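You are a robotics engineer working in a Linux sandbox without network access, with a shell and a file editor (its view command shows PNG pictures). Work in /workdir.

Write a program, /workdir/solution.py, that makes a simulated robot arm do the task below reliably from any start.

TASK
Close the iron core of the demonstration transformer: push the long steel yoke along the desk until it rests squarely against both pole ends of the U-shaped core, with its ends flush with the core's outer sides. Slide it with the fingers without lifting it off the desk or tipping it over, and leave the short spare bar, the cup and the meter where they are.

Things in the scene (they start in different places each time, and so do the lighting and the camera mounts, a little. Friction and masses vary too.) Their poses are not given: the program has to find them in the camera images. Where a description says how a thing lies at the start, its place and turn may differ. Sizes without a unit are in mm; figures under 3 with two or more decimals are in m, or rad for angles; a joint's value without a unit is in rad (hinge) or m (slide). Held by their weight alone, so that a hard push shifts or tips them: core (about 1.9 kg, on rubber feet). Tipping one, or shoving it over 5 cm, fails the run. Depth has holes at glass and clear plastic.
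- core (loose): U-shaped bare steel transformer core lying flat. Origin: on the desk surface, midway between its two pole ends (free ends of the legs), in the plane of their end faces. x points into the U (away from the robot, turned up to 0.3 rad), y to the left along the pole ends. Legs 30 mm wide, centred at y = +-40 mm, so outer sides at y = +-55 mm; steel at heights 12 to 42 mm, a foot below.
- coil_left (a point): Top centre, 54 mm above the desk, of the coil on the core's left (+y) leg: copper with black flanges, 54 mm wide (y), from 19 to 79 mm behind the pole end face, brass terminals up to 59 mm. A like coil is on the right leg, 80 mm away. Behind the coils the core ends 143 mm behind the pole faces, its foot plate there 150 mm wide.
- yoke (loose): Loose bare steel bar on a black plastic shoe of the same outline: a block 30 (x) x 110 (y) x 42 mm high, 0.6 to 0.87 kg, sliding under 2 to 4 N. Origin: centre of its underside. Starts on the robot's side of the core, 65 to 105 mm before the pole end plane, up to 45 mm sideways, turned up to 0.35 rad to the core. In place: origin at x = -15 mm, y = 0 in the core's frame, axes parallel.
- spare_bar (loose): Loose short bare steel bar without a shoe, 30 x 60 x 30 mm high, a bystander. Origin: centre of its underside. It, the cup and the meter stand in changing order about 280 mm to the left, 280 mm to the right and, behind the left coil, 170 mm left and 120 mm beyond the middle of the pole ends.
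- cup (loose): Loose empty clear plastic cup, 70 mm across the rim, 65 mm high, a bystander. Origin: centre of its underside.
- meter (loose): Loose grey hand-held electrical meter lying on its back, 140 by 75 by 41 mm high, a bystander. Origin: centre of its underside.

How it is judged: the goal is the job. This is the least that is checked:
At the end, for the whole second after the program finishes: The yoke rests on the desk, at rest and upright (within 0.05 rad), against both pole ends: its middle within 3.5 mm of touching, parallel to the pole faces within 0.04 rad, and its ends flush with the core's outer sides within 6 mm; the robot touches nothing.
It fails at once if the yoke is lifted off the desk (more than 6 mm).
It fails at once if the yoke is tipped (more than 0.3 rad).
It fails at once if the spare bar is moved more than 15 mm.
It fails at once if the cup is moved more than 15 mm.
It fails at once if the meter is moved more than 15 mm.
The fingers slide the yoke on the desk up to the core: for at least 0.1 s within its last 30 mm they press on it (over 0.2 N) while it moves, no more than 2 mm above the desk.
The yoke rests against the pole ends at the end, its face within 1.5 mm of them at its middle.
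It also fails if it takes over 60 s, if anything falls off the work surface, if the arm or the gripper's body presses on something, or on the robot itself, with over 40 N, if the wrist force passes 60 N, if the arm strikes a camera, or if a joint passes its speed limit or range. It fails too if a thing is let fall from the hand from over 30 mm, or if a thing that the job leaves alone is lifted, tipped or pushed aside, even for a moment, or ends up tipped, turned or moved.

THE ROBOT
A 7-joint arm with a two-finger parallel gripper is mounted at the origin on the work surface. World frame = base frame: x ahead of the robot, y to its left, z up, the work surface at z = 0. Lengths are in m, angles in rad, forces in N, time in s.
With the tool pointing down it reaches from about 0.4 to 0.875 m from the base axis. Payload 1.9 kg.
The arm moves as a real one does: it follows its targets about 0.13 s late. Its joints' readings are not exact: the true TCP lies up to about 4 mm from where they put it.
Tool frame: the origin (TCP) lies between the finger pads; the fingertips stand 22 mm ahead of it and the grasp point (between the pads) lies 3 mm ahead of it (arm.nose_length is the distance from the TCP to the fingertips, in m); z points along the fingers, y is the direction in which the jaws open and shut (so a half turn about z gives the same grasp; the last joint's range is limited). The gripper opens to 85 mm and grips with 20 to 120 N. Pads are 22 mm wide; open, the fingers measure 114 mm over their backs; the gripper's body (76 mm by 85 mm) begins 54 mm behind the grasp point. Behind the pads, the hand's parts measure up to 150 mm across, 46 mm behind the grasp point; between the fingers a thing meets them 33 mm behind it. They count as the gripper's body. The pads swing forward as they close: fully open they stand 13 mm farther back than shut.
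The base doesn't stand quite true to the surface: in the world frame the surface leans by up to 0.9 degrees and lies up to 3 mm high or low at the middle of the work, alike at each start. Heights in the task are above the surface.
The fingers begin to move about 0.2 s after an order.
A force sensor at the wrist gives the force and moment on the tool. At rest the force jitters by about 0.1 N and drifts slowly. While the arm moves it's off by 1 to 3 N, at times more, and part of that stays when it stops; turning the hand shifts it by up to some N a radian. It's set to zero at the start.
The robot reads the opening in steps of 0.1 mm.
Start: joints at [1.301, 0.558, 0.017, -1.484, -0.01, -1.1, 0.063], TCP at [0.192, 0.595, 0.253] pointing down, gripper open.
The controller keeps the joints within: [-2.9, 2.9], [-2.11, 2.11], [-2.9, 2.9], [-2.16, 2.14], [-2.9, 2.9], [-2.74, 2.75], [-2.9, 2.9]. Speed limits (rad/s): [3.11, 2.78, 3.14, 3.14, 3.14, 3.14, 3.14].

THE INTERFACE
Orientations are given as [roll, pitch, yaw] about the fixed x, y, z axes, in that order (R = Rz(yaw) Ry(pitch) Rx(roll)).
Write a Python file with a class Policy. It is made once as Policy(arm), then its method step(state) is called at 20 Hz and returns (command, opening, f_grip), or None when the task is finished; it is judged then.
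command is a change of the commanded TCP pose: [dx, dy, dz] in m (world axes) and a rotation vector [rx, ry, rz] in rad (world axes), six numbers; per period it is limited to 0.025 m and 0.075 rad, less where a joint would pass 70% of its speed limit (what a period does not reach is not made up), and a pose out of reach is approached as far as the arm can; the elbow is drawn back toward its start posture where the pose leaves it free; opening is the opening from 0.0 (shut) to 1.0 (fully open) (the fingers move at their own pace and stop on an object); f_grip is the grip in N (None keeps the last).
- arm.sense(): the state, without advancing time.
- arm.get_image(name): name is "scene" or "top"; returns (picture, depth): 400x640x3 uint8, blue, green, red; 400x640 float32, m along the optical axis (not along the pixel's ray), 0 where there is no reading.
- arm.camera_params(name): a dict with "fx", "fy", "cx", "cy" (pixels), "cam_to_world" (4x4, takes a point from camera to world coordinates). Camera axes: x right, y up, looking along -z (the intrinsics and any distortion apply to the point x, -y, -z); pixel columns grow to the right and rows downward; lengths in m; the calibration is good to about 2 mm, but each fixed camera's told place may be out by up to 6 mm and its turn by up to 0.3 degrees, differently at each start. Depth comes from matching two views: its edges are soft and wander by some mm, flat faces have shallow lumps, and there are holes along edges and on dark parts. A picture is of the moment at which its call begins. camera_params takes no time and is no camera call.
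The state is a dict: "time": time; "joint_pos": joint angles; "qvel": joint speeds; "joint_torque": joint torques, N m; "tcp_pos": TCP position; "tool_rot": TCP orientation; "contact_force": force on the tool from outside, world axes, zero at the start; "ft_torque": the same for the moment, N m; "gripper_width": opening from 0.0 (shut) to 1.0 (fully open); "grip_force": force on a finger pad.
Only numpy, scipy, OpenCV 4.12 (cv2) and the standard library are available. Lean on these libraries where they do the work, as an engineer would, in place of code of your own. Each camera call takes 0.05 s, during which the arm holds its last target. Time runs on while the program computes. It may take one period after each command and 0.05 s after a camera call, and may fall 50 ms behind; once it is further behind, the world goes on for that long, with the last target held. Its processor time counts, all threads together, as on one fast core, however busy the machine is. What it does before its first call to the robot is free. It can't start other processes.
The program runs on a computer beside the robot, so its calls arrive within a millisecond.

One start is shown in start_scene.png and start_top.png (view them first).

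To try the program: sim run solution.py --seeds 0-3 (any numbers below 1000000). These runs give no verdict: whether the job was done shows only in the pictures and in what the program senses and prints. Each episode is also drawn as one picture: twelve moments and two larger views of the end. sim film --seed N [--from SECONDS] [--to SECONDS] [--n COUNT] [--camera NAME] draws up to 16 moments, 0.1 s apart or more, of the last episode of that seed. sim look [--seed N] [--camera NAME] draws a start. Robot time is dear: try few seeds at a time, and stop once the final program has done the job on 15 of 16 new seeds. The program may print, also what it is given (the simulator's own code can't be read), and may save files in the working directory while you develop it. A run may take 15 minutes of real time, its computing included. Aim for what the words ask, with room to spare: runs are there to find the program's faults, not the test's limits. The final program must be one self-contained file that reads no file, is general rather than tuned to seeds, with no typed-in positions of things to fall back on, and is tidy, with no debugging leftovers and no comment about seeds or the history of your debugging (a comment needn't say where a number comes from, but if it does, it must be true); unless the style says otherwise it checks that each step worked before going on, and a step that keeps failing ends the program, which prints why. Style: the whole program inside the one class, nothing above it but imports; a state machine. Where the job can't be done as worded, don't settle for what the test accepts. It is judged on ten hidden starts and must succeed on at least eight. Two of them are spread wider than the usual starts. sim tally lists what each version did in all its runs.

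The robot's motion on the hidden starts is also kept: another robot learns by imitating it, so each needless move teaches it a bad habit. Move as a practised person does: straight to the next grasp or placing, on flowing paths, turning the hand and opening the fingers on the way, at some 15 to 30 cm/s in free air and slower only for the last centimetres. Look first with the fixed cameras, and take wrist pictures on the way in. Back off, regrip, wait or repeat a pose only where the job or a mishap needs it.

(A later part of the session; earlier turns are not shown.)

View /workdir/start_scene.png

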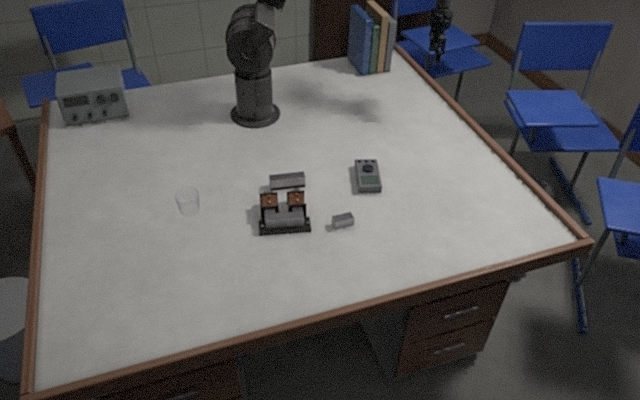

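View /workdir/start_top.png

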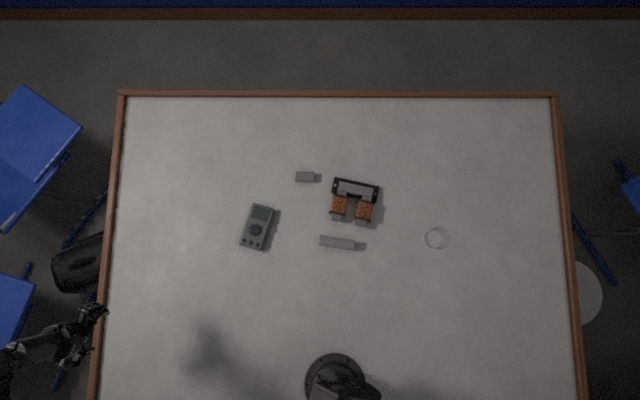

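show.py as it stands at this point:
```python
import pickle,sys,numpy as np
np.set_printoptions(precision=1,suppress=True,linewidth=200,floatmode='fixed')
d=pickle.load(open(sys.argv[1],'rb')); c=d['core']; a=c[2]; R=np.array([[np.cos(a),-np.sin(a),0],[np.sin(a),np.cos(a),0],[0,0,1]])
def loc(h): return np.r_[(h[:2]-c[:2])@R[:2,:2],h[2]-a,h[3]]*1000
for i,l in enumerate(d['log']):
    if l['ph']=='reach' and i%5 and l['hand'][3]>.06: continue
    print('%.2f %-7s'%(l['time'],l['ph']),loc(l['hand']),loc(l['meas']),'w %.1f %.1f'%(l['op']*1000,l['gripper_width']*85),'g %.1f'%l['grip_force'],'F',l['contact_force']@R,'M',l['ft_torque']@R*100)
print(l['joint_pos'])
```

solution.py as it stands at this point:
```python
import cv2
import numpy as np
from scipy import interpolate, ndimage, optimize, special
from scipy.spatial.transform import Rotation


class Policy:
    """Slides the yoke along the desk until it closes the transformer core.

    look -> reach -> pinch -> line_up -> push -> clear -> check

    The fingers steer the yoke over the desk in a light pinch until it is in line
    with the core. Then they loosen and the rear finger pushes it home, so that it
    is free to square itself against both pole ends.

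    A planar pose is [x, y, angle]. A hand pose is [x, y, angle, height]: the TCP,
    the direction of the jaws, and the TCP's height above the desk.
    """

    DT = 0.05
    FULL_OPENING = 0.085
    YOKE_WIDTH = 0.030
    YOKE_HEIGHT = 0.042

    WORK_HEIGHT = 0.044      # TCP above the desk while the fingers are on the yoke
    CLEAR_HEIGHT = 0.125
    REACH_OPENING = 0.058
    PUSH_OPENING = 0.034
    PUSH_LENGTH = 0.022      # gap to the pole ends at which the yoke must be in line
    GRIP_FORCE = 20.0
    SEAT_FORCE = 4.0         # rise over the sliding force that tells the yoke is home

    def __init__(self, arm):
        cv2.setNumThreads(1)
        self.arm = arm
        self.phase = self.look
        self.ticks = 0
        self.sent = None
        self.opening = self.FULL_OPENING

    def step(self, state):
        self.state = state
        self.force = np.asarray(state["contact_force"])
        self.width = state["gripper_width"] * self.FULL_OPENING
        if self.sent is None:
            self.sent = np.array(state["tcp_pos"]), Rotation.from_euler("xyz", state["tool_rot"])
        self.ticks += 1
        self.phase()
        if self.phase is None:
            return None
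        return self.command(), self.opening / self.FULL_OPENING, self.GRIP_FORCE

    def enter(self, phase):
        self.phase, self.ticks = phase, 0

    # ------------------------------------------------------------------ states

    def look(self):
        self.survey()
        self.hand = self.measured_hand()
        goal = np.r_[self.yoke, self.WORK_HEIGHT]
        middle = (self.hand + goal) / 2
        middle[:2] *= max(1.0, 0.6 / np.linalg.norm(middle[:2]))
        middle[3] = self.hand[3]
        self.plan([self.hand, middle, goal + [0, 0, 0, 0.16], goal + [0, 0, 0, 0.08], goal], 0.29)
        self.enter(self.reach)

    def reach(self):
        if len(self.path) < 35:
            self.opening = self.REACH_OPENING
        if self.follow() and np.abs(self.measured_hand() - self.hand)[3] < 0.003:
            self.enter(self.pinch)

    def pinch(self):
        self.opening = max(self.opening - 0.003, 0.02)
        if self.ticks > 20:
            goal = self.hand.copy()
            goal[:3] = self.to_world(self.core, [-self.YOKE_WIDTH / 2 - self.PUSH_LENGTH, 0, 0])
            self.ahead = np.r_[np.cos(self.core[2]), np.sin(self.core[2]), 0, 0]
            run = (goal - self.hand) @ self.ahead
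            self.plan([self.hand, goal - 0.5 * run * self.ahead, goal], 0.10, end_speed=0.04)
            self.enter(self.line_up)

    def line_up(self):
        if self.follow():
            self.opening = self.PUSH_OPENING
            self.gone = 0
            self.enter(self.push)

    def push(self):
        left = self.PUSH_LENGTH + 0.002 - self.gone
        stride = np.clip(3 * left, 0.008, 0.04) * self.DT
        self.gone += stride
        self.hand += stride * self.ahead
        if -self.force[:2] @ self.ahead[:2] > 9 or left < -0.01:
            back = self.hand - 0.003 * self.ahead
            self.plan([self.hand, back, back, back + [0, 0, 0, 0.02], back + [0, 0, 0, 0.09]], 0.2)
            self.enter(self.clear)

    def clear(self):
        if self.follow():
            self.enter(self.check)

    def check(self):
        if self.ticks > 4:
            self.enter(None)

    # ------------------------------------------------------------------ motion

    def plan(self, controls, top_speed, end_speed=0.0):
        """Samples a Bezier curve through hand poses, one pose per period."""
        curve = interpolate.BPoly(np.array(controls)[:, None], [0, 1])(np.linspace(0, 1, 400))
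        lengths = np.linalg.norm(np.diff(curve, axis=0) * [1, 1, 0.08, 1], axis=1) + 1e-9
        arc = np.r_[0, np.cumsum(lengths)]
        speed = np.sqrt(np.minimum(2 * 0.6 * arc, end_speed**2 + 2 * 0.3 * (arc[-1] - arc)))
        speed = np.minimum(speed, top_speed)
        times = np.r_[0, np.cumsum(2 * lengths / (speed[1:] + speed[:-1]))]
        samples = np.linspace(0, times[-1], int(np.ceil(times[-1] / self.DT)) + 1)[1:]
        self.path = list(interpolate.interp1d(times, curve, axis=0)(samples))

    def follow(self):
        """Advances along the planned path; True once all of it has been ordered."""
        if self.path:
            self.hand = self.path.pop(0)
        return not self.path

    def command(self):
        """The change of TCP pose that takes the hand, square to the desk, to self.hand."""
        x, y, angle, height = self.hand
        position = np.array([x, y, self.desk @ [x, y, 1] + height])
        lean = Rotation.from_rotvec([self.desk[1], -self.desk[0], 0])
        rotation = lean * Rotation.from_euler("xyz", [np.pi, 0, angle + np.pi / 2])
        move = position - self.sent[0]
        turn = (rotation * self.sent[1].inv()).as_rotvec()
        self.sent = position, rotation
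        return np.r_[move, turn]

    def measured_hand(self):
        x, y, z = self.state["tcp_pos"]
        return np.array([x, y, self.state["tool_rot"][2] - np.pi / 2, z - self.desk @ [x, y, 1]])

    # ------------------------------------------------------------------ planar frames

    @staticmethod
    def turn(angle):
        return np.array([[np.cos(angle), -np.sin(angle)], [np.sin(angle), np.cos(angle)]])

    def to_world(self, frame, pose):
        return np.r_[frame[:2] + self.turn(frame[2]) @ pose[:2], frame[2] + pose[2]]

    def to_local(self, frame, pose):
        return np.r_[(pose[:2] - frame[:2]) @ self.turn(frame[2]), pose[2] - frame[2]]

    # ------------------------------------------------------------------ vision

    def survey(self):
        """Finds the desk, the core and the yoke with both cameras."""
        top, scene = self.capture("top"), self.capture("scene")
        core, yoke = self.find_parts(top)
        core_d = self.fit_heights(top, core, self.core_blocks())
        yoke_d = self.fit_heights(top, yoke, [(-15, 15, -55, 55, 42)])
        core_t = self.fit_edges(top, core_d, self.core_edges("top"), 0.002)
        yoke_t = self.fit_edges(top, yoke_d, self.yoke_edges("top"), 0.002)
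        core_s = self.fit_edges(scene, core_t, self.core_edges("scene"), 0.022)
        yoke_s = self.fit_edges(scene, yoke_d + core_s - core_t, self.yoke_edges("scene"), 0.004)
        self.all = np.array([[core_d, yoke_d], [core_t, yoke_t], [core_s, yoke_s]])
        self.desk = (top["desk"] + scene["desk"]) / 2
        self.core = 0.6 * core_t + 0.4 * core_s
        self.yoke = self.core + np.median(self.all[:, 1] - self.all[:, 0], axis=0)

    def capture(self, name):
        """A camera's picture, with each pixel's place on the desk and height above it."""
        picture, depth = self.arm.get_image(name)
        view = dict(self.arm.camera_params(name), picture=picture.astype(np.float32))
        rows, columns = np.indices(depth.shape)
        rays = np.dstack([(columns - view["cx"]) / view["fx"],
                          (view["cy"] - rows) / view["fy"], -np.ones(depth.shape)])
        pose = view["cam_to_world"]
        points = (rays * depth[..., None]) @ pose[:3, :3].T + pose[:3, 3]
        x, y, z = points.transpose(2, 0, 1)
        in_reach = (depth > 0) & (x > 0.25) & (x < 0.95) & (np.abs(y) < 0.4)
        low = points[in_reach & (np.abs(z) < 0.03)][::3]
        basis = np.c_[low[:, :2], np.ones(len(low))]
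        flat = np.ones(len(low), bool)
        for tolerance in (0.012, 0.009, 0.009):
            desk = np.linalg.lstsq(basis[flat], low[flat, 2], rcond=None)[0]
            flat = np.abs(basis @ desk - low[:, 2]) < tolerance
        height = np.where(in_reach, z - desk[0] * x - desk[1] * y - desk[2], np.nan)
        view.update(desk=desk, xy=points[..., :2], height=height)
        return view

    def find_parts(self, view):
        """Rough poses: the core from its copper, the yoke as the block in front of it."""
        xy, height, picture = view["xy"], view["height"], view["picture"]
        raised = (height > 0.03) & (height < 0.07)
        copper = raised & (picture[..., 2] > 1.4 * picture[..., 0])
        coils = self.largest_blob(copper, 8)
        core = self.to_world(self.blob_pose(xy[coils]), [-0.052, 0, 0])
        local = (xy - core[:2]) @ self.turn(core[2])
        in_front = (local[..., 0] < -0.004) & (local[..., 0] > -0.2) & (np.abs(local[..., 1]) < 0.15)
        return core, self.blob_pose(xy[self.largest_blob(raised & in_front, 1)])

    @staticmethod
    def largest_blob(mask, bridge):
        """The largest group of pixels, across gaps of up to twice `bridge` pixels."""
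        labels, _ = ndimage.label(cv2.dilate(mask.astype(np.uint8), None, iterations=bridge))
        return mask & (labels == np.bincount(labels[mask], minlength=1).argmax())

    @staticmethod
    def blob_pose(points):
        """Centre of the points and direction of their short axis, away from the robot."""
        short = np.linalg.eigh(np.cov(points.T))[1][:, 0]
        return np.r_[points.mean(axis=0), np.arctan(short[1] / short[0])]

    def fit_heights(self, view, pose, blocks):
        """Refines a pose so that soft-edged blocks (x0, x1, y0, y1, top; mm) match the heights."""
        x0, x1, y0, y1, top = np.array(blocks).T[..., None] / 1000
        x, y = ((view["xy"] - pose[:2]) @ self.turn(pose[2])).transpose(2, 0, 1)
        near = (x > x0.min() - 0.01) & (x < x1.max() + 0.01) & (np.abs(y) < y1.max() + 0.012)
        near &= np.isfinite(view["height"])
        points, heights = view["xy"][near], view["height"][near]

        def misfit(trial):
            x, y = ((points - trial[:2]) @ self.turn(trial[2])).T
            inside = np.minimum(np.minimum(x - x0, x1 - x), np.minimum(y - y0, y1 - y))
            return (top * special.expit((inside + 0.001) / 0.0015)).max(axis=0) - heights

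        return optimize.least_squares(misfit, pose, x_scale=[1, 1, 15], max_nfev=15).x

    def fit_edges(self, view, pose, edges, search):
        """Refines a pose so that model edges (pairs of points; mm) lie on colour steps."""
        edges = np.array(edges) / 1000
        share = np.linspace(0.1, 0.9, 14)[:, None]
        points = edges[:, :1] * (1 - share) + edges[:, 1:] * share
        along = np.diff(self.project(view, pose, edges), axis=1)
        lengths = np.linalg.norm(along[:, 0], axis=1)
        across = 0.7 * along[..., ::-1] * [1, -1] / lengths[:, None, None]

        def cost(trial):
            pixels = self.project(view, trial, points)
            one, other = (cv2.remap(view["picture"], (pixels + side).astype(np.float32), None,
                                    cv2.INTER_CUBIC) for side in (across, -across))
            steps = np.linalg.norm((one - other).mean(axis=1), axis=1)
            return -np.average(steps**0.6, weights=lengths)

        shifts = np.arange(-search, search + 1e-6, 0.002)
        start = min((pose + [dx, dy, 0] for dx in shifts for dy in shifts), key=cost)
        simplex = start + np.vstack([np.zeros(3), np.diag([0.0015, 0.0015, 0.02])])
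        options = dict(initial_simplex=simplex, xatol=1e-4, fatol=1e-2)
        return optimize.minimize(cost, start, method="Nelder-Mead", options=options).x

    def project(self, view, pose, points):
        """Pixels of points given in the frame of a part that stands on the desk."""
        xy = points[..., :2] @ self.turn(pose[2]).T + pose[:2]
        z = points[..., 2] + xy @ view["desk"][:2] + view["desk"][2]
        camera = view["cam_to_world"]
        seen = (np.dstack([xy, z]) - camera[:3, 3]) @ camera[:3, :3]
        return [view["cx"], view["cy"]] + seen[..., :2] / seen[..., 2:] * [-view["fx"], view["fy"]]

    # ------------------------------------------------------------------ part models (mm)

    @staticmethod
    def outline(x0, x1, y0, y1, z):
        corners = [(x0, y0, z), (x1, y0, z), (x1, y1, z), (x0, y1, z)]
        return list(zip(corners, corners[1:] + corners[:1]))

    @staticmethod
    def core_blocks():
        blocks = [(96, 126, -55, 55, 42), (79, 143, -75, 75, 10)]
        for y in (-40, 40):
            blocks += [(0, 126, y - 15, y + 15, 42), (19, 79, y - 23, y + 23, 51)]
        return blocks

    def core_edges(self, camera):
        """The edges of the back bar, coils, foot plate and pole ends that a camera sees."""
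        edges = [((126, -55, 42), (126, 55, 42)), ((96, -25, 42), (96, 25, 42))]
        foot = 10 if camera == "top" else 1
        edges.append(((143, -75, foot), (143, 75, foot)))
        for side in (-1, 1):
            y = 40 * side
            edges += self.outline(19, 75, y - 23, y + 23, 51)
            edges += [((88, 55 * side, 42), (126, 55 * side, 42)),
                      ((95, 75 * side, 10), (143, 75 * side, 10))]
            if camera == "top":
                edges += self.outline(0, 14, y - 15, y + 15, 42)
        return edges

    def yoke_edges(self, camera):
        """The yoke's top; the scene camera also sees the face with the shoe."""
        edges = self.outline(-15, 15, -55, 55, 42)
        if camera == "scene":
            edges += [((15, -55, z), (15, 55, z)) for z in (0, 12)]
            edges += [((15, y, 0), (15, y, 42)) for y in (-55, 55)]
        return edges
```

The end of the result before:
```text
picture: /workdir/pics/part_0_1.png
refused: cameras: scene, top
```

```bash
cd /workdir; python3 - <<'E'
s=open('dev.py').read()
s=s.replace("""            back = self.hand - 0.003 * self.ahead
""","""            self.hand -= 0.005*self.ahead; self.enter(self.exp); return
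""").replace("    def clear(self):","""    def exp(self):
        side=np.r_[-self.ahead[1],self.ahead[0],0,0]
        if self.ticks<8: return
        if self.ticks<24: self.hand+=0.0005*side; return
        if self.ticks==30: self.f0=self.force.copy()
        if self.ticks>30:
            self.opening+=0.0006
            if np.linalg.norm(self.force-self.f0)>3 or self.opening>.075:
                self.opening=.036; b=self.hand; self.plan([b,b+[0,0,0,.09]],.1); self.enter(self.clear)

    def clear(self):""").replace("ASIDE=True","ASIDE=False")
open('exp.py','w').write(s)
E
sim run exp.py --seeds 2; python3 show.py $(ls data/r*|tail -1) | grep -v -e reach -e clear
```

```text
seed 2: ran (11.71 s, 0.11 s of it while the program computed)
  peaks (forces smoothed over 0.04 s; joint_speed as a share of its limit): {'wrist_N': 53.89, 'joint_speed': 0.17}
  printed:
    data/r1799218627431634567.pkl
seed 2 drawn, picture: /workdir/pics/film_8_2.png
1 run
0.00 look    [-531.8  473.9  -75.2  243.5] [-531.8  473.9  -75.2  243.5] w 85.0 85.0 g 0.0 F [0.0 0.0 0.0] M [-0.0  0.6 -0.3]
3.66 pinch   [ -78.7   21.3 -283.9   44.0] [ -78.6   21.3 -284.4   45.9] w 55.0 58.0 g 0.0 F [-0.0 -0.5 -0.1] M [-1.6  0.7 -0.0]
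3.71 pinch   [ -78.7   21.3 -283.9   44.0] [ -78.5   21.5 -284.2   45.6] w 52.0 58.0 g 0.0 F [ 0.0 -0.4  0.1] M [-0.3  0.6  0.1]
3.76 pinch   [ -78.7   21.3 -283.9   44.0] [ -78.5   21.6 -284.1   45.5] w 49.0 58.0 g 0.0 F [-0.1 -0.4  0.2] M [ 0.5 -0.5 -0.7]
3.81 pinch   [ -78.7   21.3 -283.9   44.0] [ -78.5   21.8 -284.1   45.4] w 46.0 58.0 g 0.0 F [-0.1 -0.3  0.2] M [-0.2 -0.0 -1.0]
3.86 pinch   [ -78.7   21.3 -283.9   44.0] [ -78.5   21.8 -284.0   45.4] w 43.0 58.0 g 0.0 F [ 0.0 -0.5  0.4] M [-0.1  0.1 -0.7]
3.91 pinch   [ -78.7   21.3 -283.9   44.0] [ -78.6   21.9 -284.0   45.3] w 40.0 55.1 g 0.0 F [-0.0 -0.3  0.2] M [-0.4 -0.6  0.4]
3.96 pinch   [ -78.7   21.3 -283.9   44.0] [ -78.7   22.0 -284.6   45.2] w 37.0 52.2 g 0.0 F [-0.0 -0.4  0.2] M [-0.3 -0.3 -0.2]
4.01 pinch   [ -78.7   21.3 -283.9   44.0] [ -78.7   22.0 -285.3   45.2] w 34.0 49.1 g 0.0 F [ 0.2 -0.3  0.1] M [-0.5 -0.4 -0.7]
4.06 pinch   [ -78.7   21.3 -283.9   44.0] [ -78.8   22.1 -285.9   45.1] w 31.0 46.1 g 0.0 F [ 0.2 -0.4  0.1] M [-1.2  0.4 -0.8]
4.11 pinch   [ -78.7   21.3 -283.9   44.0] [ -78.8   22.1 -286.5   45.0] w 28.0 43.2 g 0.0 F [ 0.1 -0.3  0.2] M [-0.6  0.3  0.2]
4.16 pinch   [ -78.7   21.3 -283.9   44.0] [ -78.9   22.2 -287.1   45.0] w 25.0 40.2 g 0.0 F [-0.2 -0.4  0.3] M [-1.2 -0.1  0.4]
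4.21 pinch   [ -78.7   21.3 -283.9   44.0] [ -79.0   22.3 -287.5   44.9] w 22.0 37.2 g 0.8 F [-1.1 -0.2  2.1] M [-1.9 28.5 -1.6]
4.26 pinch   [ -78.7   21.3 -283.9   44.0] [ -79.3   22.3 -287.7   44.8] w 20.0 34.2 g 0.0 F [-0.6 -1.0 -0.1] M [-5.3  6.1  0.5]
4.31 pinch   [ -78.7   21.3 -283.9   44.0] [ -79.3   22.2 -287.4   44.8] w 20.0 31.2 g 0.0 F [-0.5 -1.0 -0.0] M [-5.0  3.8 -0.5]
4.36 pinch   [ -78.7   21.3 -283.9   44.0] [ -78.9   22.2 -286.4   44.8] w 20.0 29.5 g 21.8 F [-0.9  2.8 13.6] M [67.5 42.0 -3.5]
4.41 pinch   [ -78.7   21.3 -283.9   44.0] [ -78.9   22.2 -286.0   44.9] w 20.0 29.5 g 21.4 F [-1.8  1.1  9.9] M [32.0 58.9 -5.3]
4.46 pinch   [ -78.7   21.3 -283.9   44.0] [ -78.9   22.2 -286.2   44.8] w 20.0 29.5 g 21.5 F [-3.0  1.1 12.2] M [31.4 83.7 -4.1]
4.51 pinch   [ -78.7   21.3 -283.9   44.0] [ -78.9   22.2 -286.3   44.8] w 20.0 29.5 g 21.8 F [-4.1  1.2 14.4] M [ 33.6 104.9  -3.1]
4.56 pinch   [ -78.7   21.3 -283.9   44.0] [ -78.9   22.2 -286.3   44.8] w 20.0 29.5 g 22.0 F [-5.2  0.9 16.3] M [ 29.9 124.1  -2.6]
4.61 pinch   [ -78.7   21.3 -283.9   44.0] [ -78.9   22.2 -286.3   44.8] w 20.0 29.5 g 22.2 F [-6.2  0.7 18.3] M [ 27.6 146.2  -2.7]
4.66 pinch   [ -78.7   21.3 -283.9   44.0] [ -78.9   22.2 -286.3   44.8] w 20.0 29.5 g 22.5 F [-7.3  0.6 20.2] M [ 25.5 168.2  -3.1]
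4.71 line_up [ -78.3   20.9 -278.5   44.0] [ -78.9   22.2 -286.4   44.8] w 20.0 29.5 g 22.7 F [-8.4  0.4 22.2] M [ 22.2 187.3  -0.6]
4.76 line_up [ -77.1   19.7 -262.3   44.0] [ -78.8   22.1 -286.1   44.8] w 20.0 29.5 g 22.7 F [-7.0  1.0 21.6] M [ 34.4 161.8  -4.4]
4.81 line_up [ -75.0   17.7 -235.7   44.0] [ -78.7   22.1 -285.6   44.8] w 20.0 29.5 g 23.1 F [-8.0  1.5 25.1] M [ 38.9 182.3  -6.1]
4.86 line_up [ -72.1   15.1 -201.2   44.0] [ -78.3   21.9 -280.4   44.8] w 20.0 29.5 g 24.7 F [-6.5  4.7 33.4] M [103.5 159.1 -22.7]
4.91 line_up [ -69.0   12.5 -166.9   44.0] [ -77.5   21.3 -265.7   44.7] w 20.0 29.5 g 26.6 F [-6.5  8.3 46.2] M [176.1 140.3 -33.7]
4.96 line_up [ -65.7   10.0 -134.1   44.0] [ -76.3   20.1 -242.7   44.4] w 20.0 29.5 g 27.7 F [-4.3 10.6 54.3] M [222.0  97.4 -36.3]
5.01 line_up [ -62.1    7.7 -103.2   44.0] [ -74.8   18.1 -214.3   43.9] w 20.0 29.5 g 27.0 F [-3.9 11.2 51.6] M [233.3 108.5 -31.7]
5.06 line_up [-58.4   5.6 -74.7  44.0] [ -73.0   15.7 -183.9   43.4] w 20.0 29.5 g 26.5 F [-4.5 11.8 49.2] M [236.5 102.6 -27.8]
5.11 line_up [-54.4   3.7 -49.3  44.0] [ -70.8   13.3 -153.2   43.2] w 20.0 29.5 g 26.3 F [-5.1 11.2 48.0] M [232.3 122.8 -25.0]
5.16 line_up [-50.1   2.1 -28.0  44.0] [ -68.0   10.8 -122.6   43.3] w 20.0 29.5 g 24.2 F [-5.3  8.0 32.3] M [161.5 108.7 -15.5]
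5.21 line_up [-45.9   1.0 -13.0  44.0] [-64.8   7.8 -93.9  43.4] w 20.0 29.5 g 20.8 F [-2.0  2.2  5.0] M [48.6 41.1 -3.5]
5.26 line_up [-42.3   0.3  -4.6  44.0] [-61.6   5.0 -69.2  43.4] w 20.0 29.5 g 21.2 F [-2.8  2.7  9.6] M [53.5 55.6 -4.3]
5.31 line_up [-39.3   0.1  -0.9  44.0] [-57.8   2.8 -48.6  43.4] w 20.0 29.5 g 21.5 F [-4.5  2.5 11.2] M [48.9 74.4 -2.1]
5.36 line_up [-37.0  -0.0   0.0  44.0] [-53.9   1.2 -32.6  43.4] w 34.0 29.5 g 21.8 F [-5.1  2.1 14.3] M [44.3 88.2 -1.2]
5.41 push    [-35.0  -0.0   0.0  44.0] [-50.2   0.2 -21.6  43.4] w 34.0 29.5 g 22.2 F [-6.4  2.3 17.8] M [ 43.0 104.2  -1.9]
5.46 push    [-33.0   0.0   0.0  44.0] [-47.0  -0.5 -14.7  43.4] w 34.0 29.5 g 22.4 F [-6.7  1.3 19.7] M [ 40.2 118.7  -1.3]
5.51 push    [-31.0   0.0   0.0  44.0] [-44.4  -0.9 -10.8  43.4] w 34.0 29.5 g 22.5 F [-7.6  0.9 20.7] M [ 32.2 125.5  -1.4]
5.56 push    [-29.0   0.0   0.0  44.0] [-42.1  -1.2  -8.6  43.4] w 34.0 29.5 g 22.5 F [-7.7  0.8 20.5] M [ 22.5 127.3  -0.5]
5.61 push    [-27.0   0.0   0.0  44.0] [-39.4  -1.1  -7.1  43.1] w 34.0 33.6 g 1.7 F [0.1 0.4 1.4] M [-5.4 35.5 -0.7]
5.66 push    [-25.0   0.0   0.0  44.0] [-37.8  -1.3  -6.3  42.7] w 34.0 34.0 g 1.4 F [-3.3 -0.1  2.3] M [-2.0 58.2 -1.1]
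5.71 push    [-23.2   0.0   0.0  44.0] [-35.6  -1.2  -4.8  42.7] w 34.0 34.0 g 1.0 F [-2.0 -0.6 -1.0] M [-5.3 39.3 -0.5]
5.76 push    [-21.7   0.0   0.0  44.0] [-32.3  -0.8  -3.6  43.0] w 34.0 34.0 g 0.7 F [-1.0 -0.5 -1.2] M [-3.5 22.0 -0.8]
5.81 push    [-20.4   0.0   0.0  44.0] [-29.1  -0.5  -2.8  43.3] w 34.0 34.0 g 0.7 F [-1.2 -0.1 -1.7] M [-4.1 23.8  0.4]
5.86 push    [-19.3   0.0   0.0  44.0] [-26.4  -0.2  -2.3  43.6] w 34.0 34.0 g 0.7 F [-1.3 -0.7 -1.3] M [-1.7 24.7 -0.3]
5.91 push    [-18.3   0.0   0.0  44.0] [-24.2  -0.1  -1.9  43.9] w 34.0 34.0 g 0.7 F [-1.2 -0.4 -1.2] M [-3.4 25.2  0.1]
5.96 push    [-17.5   0.0   0.0  44.0] [-22.4   0.1  -1.5  44.1] w 34.0 34.0 g 0.7 F [-1.8 -0.0 -1.6] M [-2.7 24.0 -0.2]
6.01 push    [-16.8   0.0   0.0  44.0] [-20.9   0.2  -1.1  44.2] w 34.0 34.0 g 0.7 F [-1.6 -0.2 -1.5] M [-3.8 24.7 -0.1]
6.06 push    [-16.3   0.0   0.0  44.0] [-19.6   0.4  -0.7  44.4] w 34.0 34.0 g 0.7 F [-1.6 -0.3 -1.2] M [-4.7 25.0  1.4]
6.11 push    [-15.8   0.0   0.0  44.0] [-18.6   0.5  -0.2  44.5] w 34.0 34.0 g 0.7 F [-1.5 -0.2 -1.5] M [-5.1 26.9  0.2]
6.16 push    [-15.4   0.0   0.0  44.0] [-17.7   0.7   0.3  44.6] w 34.0 34.0 g 0.7 F [-1.4 -0.1 -1.5] M [-6.6 25.0  0.6]
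6.21 push    [-15.0   0.0   0.0  44.0] [-16.9   0.9   0.8  44.6] w 34.0 34.0 g 0.7 F [-1.5 -0.3 -1.5] M [-5.6 26.2 -0.4]
6.26 push    [-14.6   0.0   0.0  44.0] [-16.3   1.1   1.4  44.7] w 34.0 34.0 g 0.7 F [-1.1 -0.7 -1.4] M [-7.6 25.2  0.6]
6.31 push    [-14.2   0.0   0.0  44.0] [-15.8   1.2   2.0  44.7] w 34.0 34.0 g 0.7 F [-1.3 -0.5 -1.8] M [-9.3 25.4 -0.8]
6.36 push    [-13.8   0.0   0.0  44.0] [-15.4   1.3   2.6  44.7] w 34.0 34.0 g 1.6 F [-3.0 -1.6 -1.5] M [-29.7  58.6   1.2]
6.41 push    [-13.4   0.0   0.0  44.0] [-15.4   1.3   3.2  44.7] w 34.0 34.0 g 2.2 F [-4.2 -1.9  1.3] M [-32.4  86.7   2.9]
6.46 push    [-13.0   0.0   0.0  44.0] [-15.4   1.3   3.7  44.6] w 34.0 34.0 g 3.2 F [-6.2 -2.3  3.5] M [-41.0 124.7   2.6]
6.51 push    [-12.6   0.0   0.0  44.0] [-15.3   1.4   4.2  44.6] w 34.0 34.0 g 3.9 F [-7.7 -2.7  4.9] M [-47.8 152.4   2.7]
6.56 push    [-12.2   0.0   0.0  44.0] [-15.3   1.4   4.6  44.6] w 34.0 34.0 g 4.6 F [-9.0 -3.0  6.4] M [-51.4 181.3   2.9]
6.61 push    [-16.8   0.0   0.0  44.0] [-15.3   1.4   5.1  44.6] w 34.0 34.0 g 5.3 F [-10.5  -3.4   7.9] M [-58.4 208.8   2.2]
6.66 exp     [-16.8   0.0   0.0  44.0] [-15.3   1.4   5.5  44.5] w 34.0 34.0 g 5.8 F [-11.5  -3.3  11.0] M [-56.9 232.3   0.8]
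6.71 exp     [-16.8   0.0   0.0  44.0] [-15.3   1.4   5.9  44.5] w 34.0 34.0 g 5.5 F [-10.8  -2.8   9.5] M [-48.9 218.6   1.3]
6.76 exp     [-16.8   0.0   0.0  44.0] [-15.3   1.4   6.2  44.5] w 34.0 34.0 g 5.5 F [-10.8  -2.5   9.4] M [-45.0 218.5   0.1]
6.81 exp     [-16.8   0.0   0.0  44.0] [-15.2   1.3   6.0  44.5] w 34.0 34.0 g 5.8 F [-11.2   3.2   8.2] M [ 61.4 224.1 -10.4]
6.86 exp     [-16.8   0.0   0.0  44.0] [-15.2   1.3   6.0  44.5] w 34.0 34.0 g 5.6 F [-11.1   3.5   7.9] M [ 66.0 218.1  -9.9]
6.91 exp     [-16.8   0.0   0.0  44.0] [-15.2   1.3   6.7  44.5] w 34.0 34.0 g 5.7 F [-11.1   3.9   7.7] M [ 73.1 219.2 -12.5]
6.96 exp     [-16.8   0.0   0.0  44.0] [-15.2   1.3   7.1  44.5] w 34.0 34.0 g 5.7 F [-11.1   4.1   7.7] M [ 75.1 221.0 -13.0]
7.01 exp     [-16.8   0.5   0.0  44.0] [-15.2   1.3   7.5  44.5] w 34.0 34.0 g 5.7 F [-11.2   4.5   7.6] M [ 80.0 221.2 -12.6]
7.06 exp     [-16.8   1.0   0.0  44.0] [-15.2   1.3   6.0  44.6] w 34.0 34.0 g 5.3 F [-10.5   4.9   7.3] M [ 87.6 207.1 -12.6]
7.11 exp     [-16.8   1.5   0.0  44.0] [-15.0   1.0   5.2  44.6] w 34.0 34.0 g 4.6 F [-8.9  4.4  4.7] M [ 80.6 175.6 -10.3]
7.16 exp     [-16.8   2.0   0.0  44.0] [-14.9   0.7   4.6  44.6] w 34.0 34.0 g 4.2 F [-8.2  4.1  2.3] M [ 76.4 156.3  -9.5]
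7.21 exp     [-16.8   2.5   0.0  44.0] [-14.8   0.5   4.1  44.6] w 34.0 34.0 g 3.7 F [-7.5  3.1  0.1] M [ 61.2 137.5  -8.2]
7.26 exp     [-16.8   3.0   0.0  44.0] [-14.8   0.5   4.4  44.6] w 34.0 34.0 g 3.2 F [-6.4  1.4 -3.1] M [ 29.1 110.3  -3.6]
7.31 exp     [-16.8   3.5   0.0  44.0] [-14.9   0.6   4.7  44.7] w 34.0 34.0 g 2.6 F [-5.4  0.0 -5.3] M [ 1.2 88.8 -1.9]
7.36 exp     [-16.8   4.0   0.0  44.0] [-14.9   0.6   4.9  44.8] w 34.0 34.0 g 2.2 F [-4.6 -0.9 -4.8] M [-17.3  74.5   0.9]
7.41 exp     [-16.8   4.5   0.0  44.0] [-14.9   0.7   4.6  44.8] w 34.0 34.0 g 2.1 F [-4.3 -2.2 -3.7] M [-39.6  71.1   3.6]
7.46 exp     [-16.8   5.0   0.0  44.0] [-14.9   1.2   3.4  44.9] w 34.0 34.0 g 2.2 F [-4.5 -1.6 -4.5] M [-28.4  76.3   2.4]
7.51 exp     [-16.8   5.5   0.0  44.0] [-14.9   1.9   2.9  44.9] w 34.0 34.0 g 1.9 F [-3.9 -1.8 -4.2] M [-33.6  67.2   3.8]
7.56 exp     [-16.8   6.0   0.0  44.0] [-15.0   2.7   2.4  45.0] w 34.0 34.0 g 1.5 F [-3.0 -2.0 -2.8] M [-35.4  51.8   2.6]
7.61 exp     [-16.8   6.5   0.0  44.0] [-15.0   3.6   2.1  45.1] w 34.0 34.0 g 0.9 F [-1.8 -2.0 -0.5] M [-37.3  35.8   3.8]
7.66 exp     [-16.8   7.0   0.0  44.0] [-15.1   4.5   1.9  45.1] w 34.0 34.0 g 0.3 F [-0.3 -0.8  0.0] M [-12.2  11.5   0.5]
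7.71 exp     [-16.8   7.5   0.0  44.0] [-15.2   5.6   1.7  45.1] w 34.0 34.0 g 0.0 F [ 0.1 -0.2 -0.3] M [0.0 1.0 0.5]
7.76 exp     [-16.8   8.0   0.0  44.0] [-15.6   6.5   1.8  45.1] w 34.0 34.0 g 0.0 F [-0.2 -0.1 -0.2] M [-0.3 -0.4  0.1]
7.81 exp     [-16.8   8.0   0.0  44.0] [-15.8   7.3   1.8  45.1] w 34.0 34.0 g 0.0 F [-0.2 -0.1 -0.1] M [-0.3 -0.7 -0.3]
7.86 exp     [-16.8   8.0   0.0  44.0] [-16.0   7.8   1.7  45.1] w 34.0 34.0 g 0.0 F [-0.2 -0.2 -0.1] M [0.7 0.3 0.2]
7.91 exp     [-16.8   8.0   0.0  44.0] [-16.2   8.3   1.6  45.2] w 34.0 34.0 g 0.0 F [-0.1 -0.1 -0.1] M [ 0.5 -0.4  0.7]
7.96 exp     [-16.8   8.0   0.0  44.0] [-16.3   8.5   1.4  45.2] w 34.0 34.0 g 0.0 F [ 0.0 -0.1  0.0] M [-0.8  0.6  1.0]
8.01 exp     [-16.8   8.0   0.0  44.0] [-16.4   8.5   1.2  45.2] w 34.0 34.0 g 0.0 F [ 0.1 -0.1  0.0] M [-0.4  1.3 -0.1]
8.06 exp     [-16.8   8.0   0.0  44.0] [-16.4   8.5   0.8  45.2] w 34.0 34.0 g 0.0 F [ 0.1 -0.1  0.1] M [ 0.6  1.3 -0.3]
8.11 exp     [-16.8   8.0   0.0  44.0] [-16.5   8.5   0.4  45.2] w 34.0 34.0 g 0.0 F [ 0.2 -0.1  0.1] M [-1.3  0.4 -0.0]
8.16 exp     [-16.8   8.0   0.0  44.0] [-16.5   8.4  -0.0  45.2] w 34.6 34.0 g 0.0 F [ 0.1 -0.1 -0.0] M [ 0.1 -0.3 -0.1]
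8.21 exp     [-16.8   8.0   0.0  44.0] [-16.5   8.4  -0.4  45.2] w 35.2 34.0 g 0.0 F [ 0.0 -0.1 -0.0] M [-1.0  0.0  1.3]
8.26 exp     [-16.8   8.0   0.0  44.0] [-16.5   8.3  -0.8  45.3] w 35.8 34.0 g 0.0 F [ 0.1 -0.1 -0.1] M [-0.9  0.4  0.4]
8.31 exp     [-16.8   8.0   0.0  44.0] [-16.5   8.3  -1.1  45.3] w 36.4 34.0 g 0.0 F [ 0.0 -0.0 -0.2] M [-1.2 -0.6  1.4]
8.36 exp     [-16.8   8.0   0.0  44.0] [-16.6   8.3  -1.4  45.3] w 37.0 34.0 g 0.0 F [-0.0 -0.1 -0.1] M [-1.2  0.4 -0.4]
8.41 exp     [-16.8   8.0   0.0  44.0] [-16.6   8.3  -1.6  45.3] w 37.6 34.5 g 0.0 F [ 0.2 -0.1  0.1] M [ 0.2  0.8 -0.6]
8.46 exp     [-16.8   8.0   0.0  44.0] [-16.7   8.3  -1.9  45.2] w 38.2 35.2 g 0.0 F [ 0.3 -0.1 -0.1] M [-1.4  1.3  0.4]
8.51 exp     [-16.8   8.0   0.0  44.0] [-16.8   8.2  -1.9  44.9] w 38.8 35.8 g 0.0 F [ 0.1 -0.2 -0.1] M [-0.3  1.0  0.3]
8.56 exp     [-16.8   8.0   0.0  44.0] [-16.9   8.2  -1.3  44.7] w 39.4 36.3 g 0.0 F [ 0.2 -0.2 -0.2] M [-1.0 -0.2 -1.1]
8.61 exp     [-16.8   8.0   0.0  44.0] [-17.0   8.2  -1.1  44.5] w 40.0 37.0 g 0.0 F [ 0.2 -0.2 -0.2] M [ 0.4 -0.6  0.8]
8.66 exp     [-16.8   8.0   0.0  44.0] [-17.1   8.1  -0.9  44.5] w 40.6 37.6 g 0.0 F [ 0.1 -0.2 -0.1] M [-0.3 -0.7 -1.4]
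8.71 exp     [-16.8   8.0   0.0  44.0] [-17.1   8.1  -0.8  44.5] w 41.2 38.1 g 0.0 F [ 0.3 -0.1 -0.2] M [-0.3 -1.4 -0.4]
8.76 exp     [-16.8   8.0   0.0  44.0] [-17.4   8.0  -0.7  44.5] w 41.8 38.8 g 0.0 F [ 0.1 -0.1 -0.2] M [-0.1  1.2  0.3]
8.81 exp     [-16.8   8.0   0.0  44.0] [-17.5   8.0  -0.6  44.5] w 42.4 39.4 g 0.0 F [ 0.3 -0.3 -0.0] M [-0.4 -0.0 -0.4]
8.86 exp     [-16.8   8.0   0.0  44.0] [-17.6   8.0  -0.5  44.5] w 43.0 39.9 g 0.0 F [ 0.2 -0.2 -0.0] M [-1.4 -0.0 -0.6]
8.91 exp     [-16.8   8.0   0.0  44.0] [-17.6   8.0  -0.4  44.5] w 43.6 40.6 g 0.0 F [ 0.2 -0.1 -0.0] M [-0.6 -0.5  0.6]
8.96 exp     [-16.8   8.0   0.0  44.0] [-17.5   8.0  -0.5  44.6] w 36.0 41.2 g 1.1 F [-2.2 -0.9 -2.3] M [-16.9  45.0   0.6]
10.21 check   [-16.8   8.0   0.0 134.0] [-16.7   9.0  -2.1 132.8] w 36.0 36.0 g 0.0 F [ 0.0 -0.2  0.1] M [-1.4  0.8  0.5]
10.26 check   [-16.8   8.0   0.0 134.0] [-16.7   9.0  -2.2 134.0] w 36.0 36.0 g 0.0 F [ 0.1 -0.3  0.2] M [-0.8  1.2  0.4]
10.31 check   [-16.8   8.0   0.0 134.0] [-16.8   9.0  -2.3 134.6] w 36.0 36.0 g 0.0 F [ 0.2 -0.1 -0.1] M [-1.4  0.6 -1.0]
10.36 check   [-16.8   8.0   0.0 134.0] [-16.9   9.0  -2.3 134.7] w 36.0 36.0 g 0.0 F [ 0.2 -0.2 -0.1] M [-1.3  0.6  0.1]
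10.41 check   [-16.8   8.0   0.0 134.0] [-17.0   8.9  -2.3 134.7] w 36.0 36.0 g 0.0 F [ 0.1 -0.0 -0.0] M [-1.0  1.7  0.6]
[ 0.1  0.6 -0.0 -1.7  0.0 -0.8 -1.3]
```

```bash
cd /workdir; python3 - <<'E'
s=open('dev.py').read()
s=s.replace("""        self.opening = max(self.opening - 0.003, 0.02)
        if self.ticks > 20:
""","""        self.opening = max(self.opening - 0.003, 0.0303-0.0001*max(0,(self.ticks-12)//6))
        if self.ticks > 75: self.enter(None)
        if 0:
""").replace("ASIDE=True","ASIDE=False")
open('exp.py','w').write(s)
E
sim run exp.py --seeds 3; python3 show.py $(ls data/r*|tail -1) | grep -v -e reach -e clear | sed 's/\[[^]]*\]//'
```

```text
seed 3: ran (8.67 s, 0.12 s of it while the program computed)
  peaks (forces smoothed over 0.04 s; joint_speed as a share of its limit): {'wrist_N': 8.47, 'joint_speed': 0.21}
  printed:
    data/r1799218675544553810.pkl
seed 3 drawn, picture: /workdir/pics/film_9_3.png
1 run
0.00 look     [-332.9  570.7 -356.0  246.7] w 85.0 85.0 g 0.0 F [0.0 0.0 0.0] M [-0.3 -0.4 -0.6]
3.62 pinch    [ -99.2   -6.7 -235.1   46.0] w 55.0 58.0 g 0.0 F [-0.2  0.1 -0.6] M [-1.2  0.9  1.3]
3.67 pinch    [ -99.2   -6.7 -234.9   45.7] w 52.0 58.0 g 0.0 F [-0.3  0.0 -0.4] M [-0.7  1.8  0.6]
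3.72 pinch    [ -99.1   -6.6 -234.9   45.6] w 49.0 58.0 g 0.0 F [-0.3 -0.0 -0.3] M [-0.2  1.4  1.0]
3.77 pinch    [ -99.0   -6.6 -234.9   45.6] w 46.0 58.0 g 0.0 F [-0.2  0.0 -0.3] M [-0.3  0.2  0.3]
3.82 pinch    [ -99.0   -6.5 -234.9   45.6] w 43.0 58.0 g 0.0 F [-0.2  0.0 -0.2] M [ 0.1  0.7 -0.4]
3.87 pinch    [ -99.0   -6.5 -234.9   45.6] w 40.0 55.1 g 0.0 F [-0.4  0.1 -0.3] M [0.1 0.3 0.5]
3.92 pinch    [ -99.0   -6.5 -234.9   45.6] w 37.0 52.2 g 0.0 F [-0.3  0.1 -0.4] M [-0.6  1.5  0.2]
3.97 pinch    [ -99.0   -6.5 -234.9   45.6] w 34.0 49.1 g 0.0 F [-0.3  0.2 -0.2] M [ 0.3  0.6 -0.0]
4.02 pinch    [ -99.1   -6.5 -234.9   45.4] w 31.0 46.1 g 0.0 F [-0.1 -0.0 -0.4] M [0.6 1.4 0.3]
4.07 pinch    [ -99.2   -6.5 -234.9   45.2] w 30.3 43.2 g 0.0 F [-0.2 -0.1 -0.3] M [-0.7  0.7 -0.5]
4.12 pinch    [ -99.3   -6.5 -234.9   45.0] w 30.3 40.2 g 0.0 F [-0.3 -0.0 -0.3] M [-0.5  1.2 -0.2]
4.17 pinch    [ -99.4   -6.5 -234.9   44.9] w 30.3 37.2 g 1.2 F [-3.0  0.2  1.9] M [ 4.7 49.9  3.2]
4.22 pinch    [ -99.4   -6.4 -235.1   44.9] w 30.3 34.2 g 0.0 F [-0.6 -0.1 -0.2] M [-1.7  5.1 -0.2]
4.27 pinch    [ -99.5   -6.5 -235.1   44.8] w 30.3 31.2 g 0.0 F [ 0.3  0.0 -0.3] M [-1.0 -0.8  0.0]
4.32 pinch    [ -99.5   -6.4 -235.1   44.8] w 30.3 30.4 g 1.0 F [-1.9  0.4  1.1] M [ 9.1 37.6  2.7]
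4.37 pinch    [ -99.6   -6.4 -235.1   44.8] w 30.3 30.4 g 1.0 F [-2.1  0.5  1.4] M [11.2 39.7  2.1]
4.42 pinch    [ -99.6   -6.4 -234.5   44.8] w 30.3 30.4 g 1.0 F [-2.1  0.7  1.4] M [15.4 36.5  0.9]
4.47 pinch    [ -99.6   -6.4 -234.5   44.8] w 30.2 30.4 g 0.9 F [-2.1  0.8  1.2] M [13.4 36.1  0.4]
4.52 pinch    [ -99.6   -6.4 -234.5   44.8] w 30.2 30.4 g 0.9 F [-2.2  0.7  1.2] M [15.6 35.0  1.3]
4.57 pinch    [ -99.5   -6.4 -234.5   44.8] w 30.2 30.4 g 0.9 F [-2.1  0.8  1.4] M [14.2 37.1  1.1]
4.62 pinch    [ -99.5   -6.4 -234.1   44.8] w 30.2 30.4 g 0.9 F [-1.9  0.3  1.3] M [ 8.8 34.3  0.7]
4.67 pinch    [ -99.6   -6.3 -235.3   44.8] w 30.2 30.3 g 0.1 F [-0.5  0.2 -0.2] M [-0.3  5.1  0.9]
4.72 pinch    [ -99.6   -6.2 -235.5   44.8] w 30.2 30.3 g 0.3 F [-1.3 -0.1  0.1] M [-5.1 15.9  1.1]
4.77 pinch    [ -99.6   -6.3 -235.5   44.8] w 30.1 30.3 g 0.4 F [-1.2 -0.2  0.2] M [-6.1 16.1  2.0]
4.82 pinch    [ -99.6   -6.3 -235.1   44.8] w 30.1 30.3 g 0.3 F [-1.2 -0.1  0.2] M [-4.1 15.3  1.0]
4.87 pinch    [ -99.6   -6.2 -235.0   44.8] w 30.1 30.3 g 0.3 F [-1.2  0.0  0.2] M [-2.6 15.9  1.7]
4.92 pinch    [ -99.6   -6.2 -235.0   44.8] w 30.1 30.3 g 0.3 F [-1.2 -0.1  0.2] M [-2.5 15.7  2.4]
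4.97 pinch    [ -99.6   -6.3 -235.0   44.8] w 30.1 30.3 g 0.3 F [-1.2 -0.0  0.2] M [-2.6 14.8  2.2]
5.02 pinch    [ -99.6   -6.2 -235.0   44.8] w 30.1 30.1 g 0.8 F [-2.1  0.1  1.0] M [ 0.8 31.8  1.5]
5.07 pinch    [ -99.6   -6.2 -235.0   44.8] w 30.0 30.1 g 0.8 F [-2.0  0.1  1.1] M [ 1.7 31.6  3.4]
5.12 pinch    [ -99.6   -6.2 -234.4   44.8] w 30.0 30.1 g 0.8 F [-1.9  0.2  1.1] M [ 4.2 30.7  2.9]
5.17 pinch    [ -99.6   -6.2 -234.4   44.8] w 30.0 30.1 g 0.8 F [-1.9  0.3  0.9] M [ 4.2 32.1  2.2]
5.22 pinch    [ -99.6   -6.2 -234.4   44.8] w 30.0 30.1 g 0.8 F [-2.0  0.3  1.0] M [ 3.2 33.2  3.0]
5.27 pinch    [ -99.6   -6.2 -234.4   44.8] w 30.0 30.1 g 0.8 F [-1.9  0.3  1.1] M [ 5.4 32.2  1.3]
5.32 pinch    [ -99.7   -6.3 -234.4   44.6] w 30.0 30.0 g 0.5 F [-1.3  0.3  0.8] M [ 8.7 19.4  1.3]
5.37 pinch    [ -99.7   -6.3 -234.4   44.5] w 29.9 30.0 g 0.3 F [0.2 0.1 0.3] M [-1.1 -8.2  1.0]
5.42 pinch    [ -99.8   -6.1 -235.1   44.4] w 29.9 30.0 g 1.0 F [ 1.2 -1.3  1.3] M [-24.1 -30.6   0.8]
5.47 pinch    [ -99.8   -6.1 -235.2   44.4] w 29.9 30.0 g 0.9 F [ 1.3 -1.0  1.2] M [-19.8 -30.3  -0.5]
5.52 pinch    [ -99.9   -6.3 -235.5   44.4] w 29.9 30.0 g 0.5 F [ 0.8  1.0 -0.4] M [ 13.0 -21.0   2.4]
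5.57 pinch    [ -99.9   -6.6 -236.0   44.4] w 29.9 30.0 g 0.3 F [-0.0  0.8 -0.3] M [11.3  0.2 -0.2]
5.62 pinch    [ -99.9   -6.8 -236.4   44.5] w 29.9 29.9 g 1.4 F [ 0.1  1.4 -2.1] M [25.6 -1.7 -0.3]
5.67 pinch    [-100.0   -6.9 -236.5   44.5] w 29.8 29.9 g 1.4 F [ 0.0  0.8 -2.7] M [15.7 -1.1  0.3]
5.72 pinch    [-100.0   -6.9 -236.2   44.5] w 29.8 29.9 g 1.4 F [ 0.4 -0.4 -2.8] M [-8.3 -5.2  1.4]
5.77 pinch    [-100.0   -6.9 -235.6   44.5] w 29.8 29.9 g 1.3 F [ 0.6 -0.6 -2.5] M [-13.9 -10.5   0.2]
5.82 pinch    [-100.0   -6.9 -235.4   44.6] w 29.8 29.9 g 1.3 F [ 0.8 -0.9 -2.6] M [-17.7 -10.4   1.2]
5.87 pinch    [-100.0   -6.8 -235.3   44.6] w 29.8 29.9 g 1.3 F [ 0.5 -1.1 -2.4] M [-21.7  -8.4  -0.3]
5.92 pinch    [-100.0   -6.8 -235.2   44.6] w 29.8 29.8 g 2.9 F [ 0.2 -1.3 -2.6] M [-22.6  -2.2  -0.5]
5.97 pinch    [-100.0   -6.8 -235.1   44.6] w 29.7 29.8 g 3.0 F [ 0.1 -1.1 -2.8] M [-21.2   1.7  -0.5]
6.02 pinch    [-100.0   -6.7 -235.0   44.6] w 29.7 29.8 g 3.0 F [ 0.0 -1.1 -2.9] M [-20.5   3.6   0.3]
6.07 pinch    [-100.0   -6.7 -234.5   44.6] w 29.7 29.8 g 2.9 F [-0.1 -1.1 -2.9] M [-17.7   3.8  -0.9]
6.12 pinch    [-100.0   -6.7 -234.3   44.6] w 29.7 29.8 g 2.9 F [-0.0 -1.1 -2.9] M [-20.3   3.3  -1.1]
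6.17 pinch    [-100.0   -6.6 -234.3   44.6] w 29.7 29.8 g 2.9 F [ 0.0 -1.0 -3.1] M [-18.1   2.5  -0.7]
6.22 pinch    [-100.0   -6.6 -234.3   44.6] w 29.7 29.8 g 4.8 F [-0.1 -0.9 -2.4] M [-16.3   5.1  -0.4]
6.27 pinch    [-100.1   -6.5 -235.4   44.6] w 29.6 29.8 g 5.0 F [ 0.1 -1.1 -1.3] M [-24.0   2.7   1.0]
6.32 pinch    [-100.1   -6.5 -235.8   44.6] w 29.6 29.8 g 5.1 F [ 0.5 -1.0 -1.3] M [-19.6  -3.8   3.2]
6.37 pinch    [-100.1   -6.5 -235.4   44.6] w 29.6 29.8 g 5.0 F [ 0.5 -1.2 -1.6] M [-21.0  -5.2   1.6]
6.42 pinch    [-100.1   -6.5 -235.3   44.6] w 29.6 29.8 g 4.9 F [ 0.6 -1.1 -1.8] M [-20.7  -6.2   0.1]
6.47 pinch    [-100.1   -6.5 -235.3   44.6] w 29.6 29.8 g 4.9 F [ 0.6 -1.0 -1.9] M [-20.4  -6.0   1.3]
6.52 pinch    [-100.1   -6.5 -235.3   44.6] w 29.6 29.7 g 7.0 F [ 0.4 -0.9 -0.9] M [-16.9  -2.5   0.4]
6.57 pinch    [-100.1   -6.5 -235.3   44.6] w 29.5 29.7 g 6.9 F [ 0.6 -0.9 -1.2] M [-16.5  -4.0   1.1]
6.62 pinch    [-100.1   -6.5 -235.3   44.6] w 29.5 29.7 g 6.9 F [ 0.6 -0.9 -1.5] M [-16.8  -5.8   0.0]
6.67 pinch    [-100.1   -6.5 -235.3   44.6] w 29.5 29.7 g 6.9 F [ 0.7 -0.9 -1.6] M [-15.5  -6.3   0.9]
6.72 pinch    [-100.1   -6.5 -235.3   44.6] w 29.5 29.7 g 6.9 F [ 0.6 -0.8 -2.0] M [-15.0  -7.7   0.3]
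6.77 pinch    [-100.1   -6.5 -235.3   44.6] w 29.5 29.7 g 6.9 F [ 0.7 -0.7 -2.2] M [-14.6  -7.1   0.7]
6.82 pinch    [-100.1   -6.5 -234.9   44.6] w 29.5 29.7 g 9.1 F [ 0.6 -0.5 -1.1] M [-8.3 -5.9 -2.2]
6.87 pinch    [-100.1   -6.5 -234.8   44.6] w 29.4 29.7 g 9.0 F [ 0.7 -0.4 -1.7] M [-7.9 -6.4 -2.2]
6.92 pinch    [-100.1   -6.5 -234.8   44.6] w 29.4 29.7 g 9.0 F [ 0.8 -0.4 -2.0] M [-6.8 -8.4 -2.7]
6.97 pinch    [-100.1   -6.5 -234.8   44.6] w 29.4 29.7 g 9.0 F [ 0.8 -0.3 -2.1] M [-5.2 -8.7 -2.9]
7.02 pinch    [-100.1   -6.5 -234.8   44.6] w 29.4 29.7 g 9.0 F [ 0.8 -0.2 -2.3] M [ -5.1 -10.4  -2.5]
7.07 pinch    [-100.1   -6.4 -234.8   44.7] w 29.4 29.7 g 8.7 F [-0.4  0.1 -8.1] M [-1.8  6.0  0.8]
7.12 pinch    [ -99.8   -6.4 -234.7   44.7] w 29.4 29.6 g 11.0 F [ 0.2  0.2 -8.7] M [-3.3  0.3  0.5]
7.17 pinch    [ -99.7   -6.3 -234.6   44.8] w 29.3 29.6 g 11.1 F [-0.0  0.0 -8.7] M [-2.5 -0.2  0.2]
7.22 pinch    [ -99.6   -6.3 -234.0   44.8] w 29.3 29.6 g 11.1 F [-0.0 -0.0 -8.7] M [-4.3  0.2 -0.0]
7.27 pinch    [ -99.6   -6.3 -234.0   44.8] w 29.3 29.6 g 11.1 F [-0.0  0.1 -8.6] M [-3.9  2.7  0.2]
7.32 pinch    [ -99.6   -6.3 -234.0   44.8] w 29.3 29.6 g 11.1 F [-0.1  0.1 -8.8] M [-4.6  2.1 -1.2]
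7.37 pinch    [ -99.5   -6.3 -234.0   44.8] w 29.3 29.6 g 11.1 F [-0.1  0.1 -8.7] M [-3.6  2.1  0.1]
```

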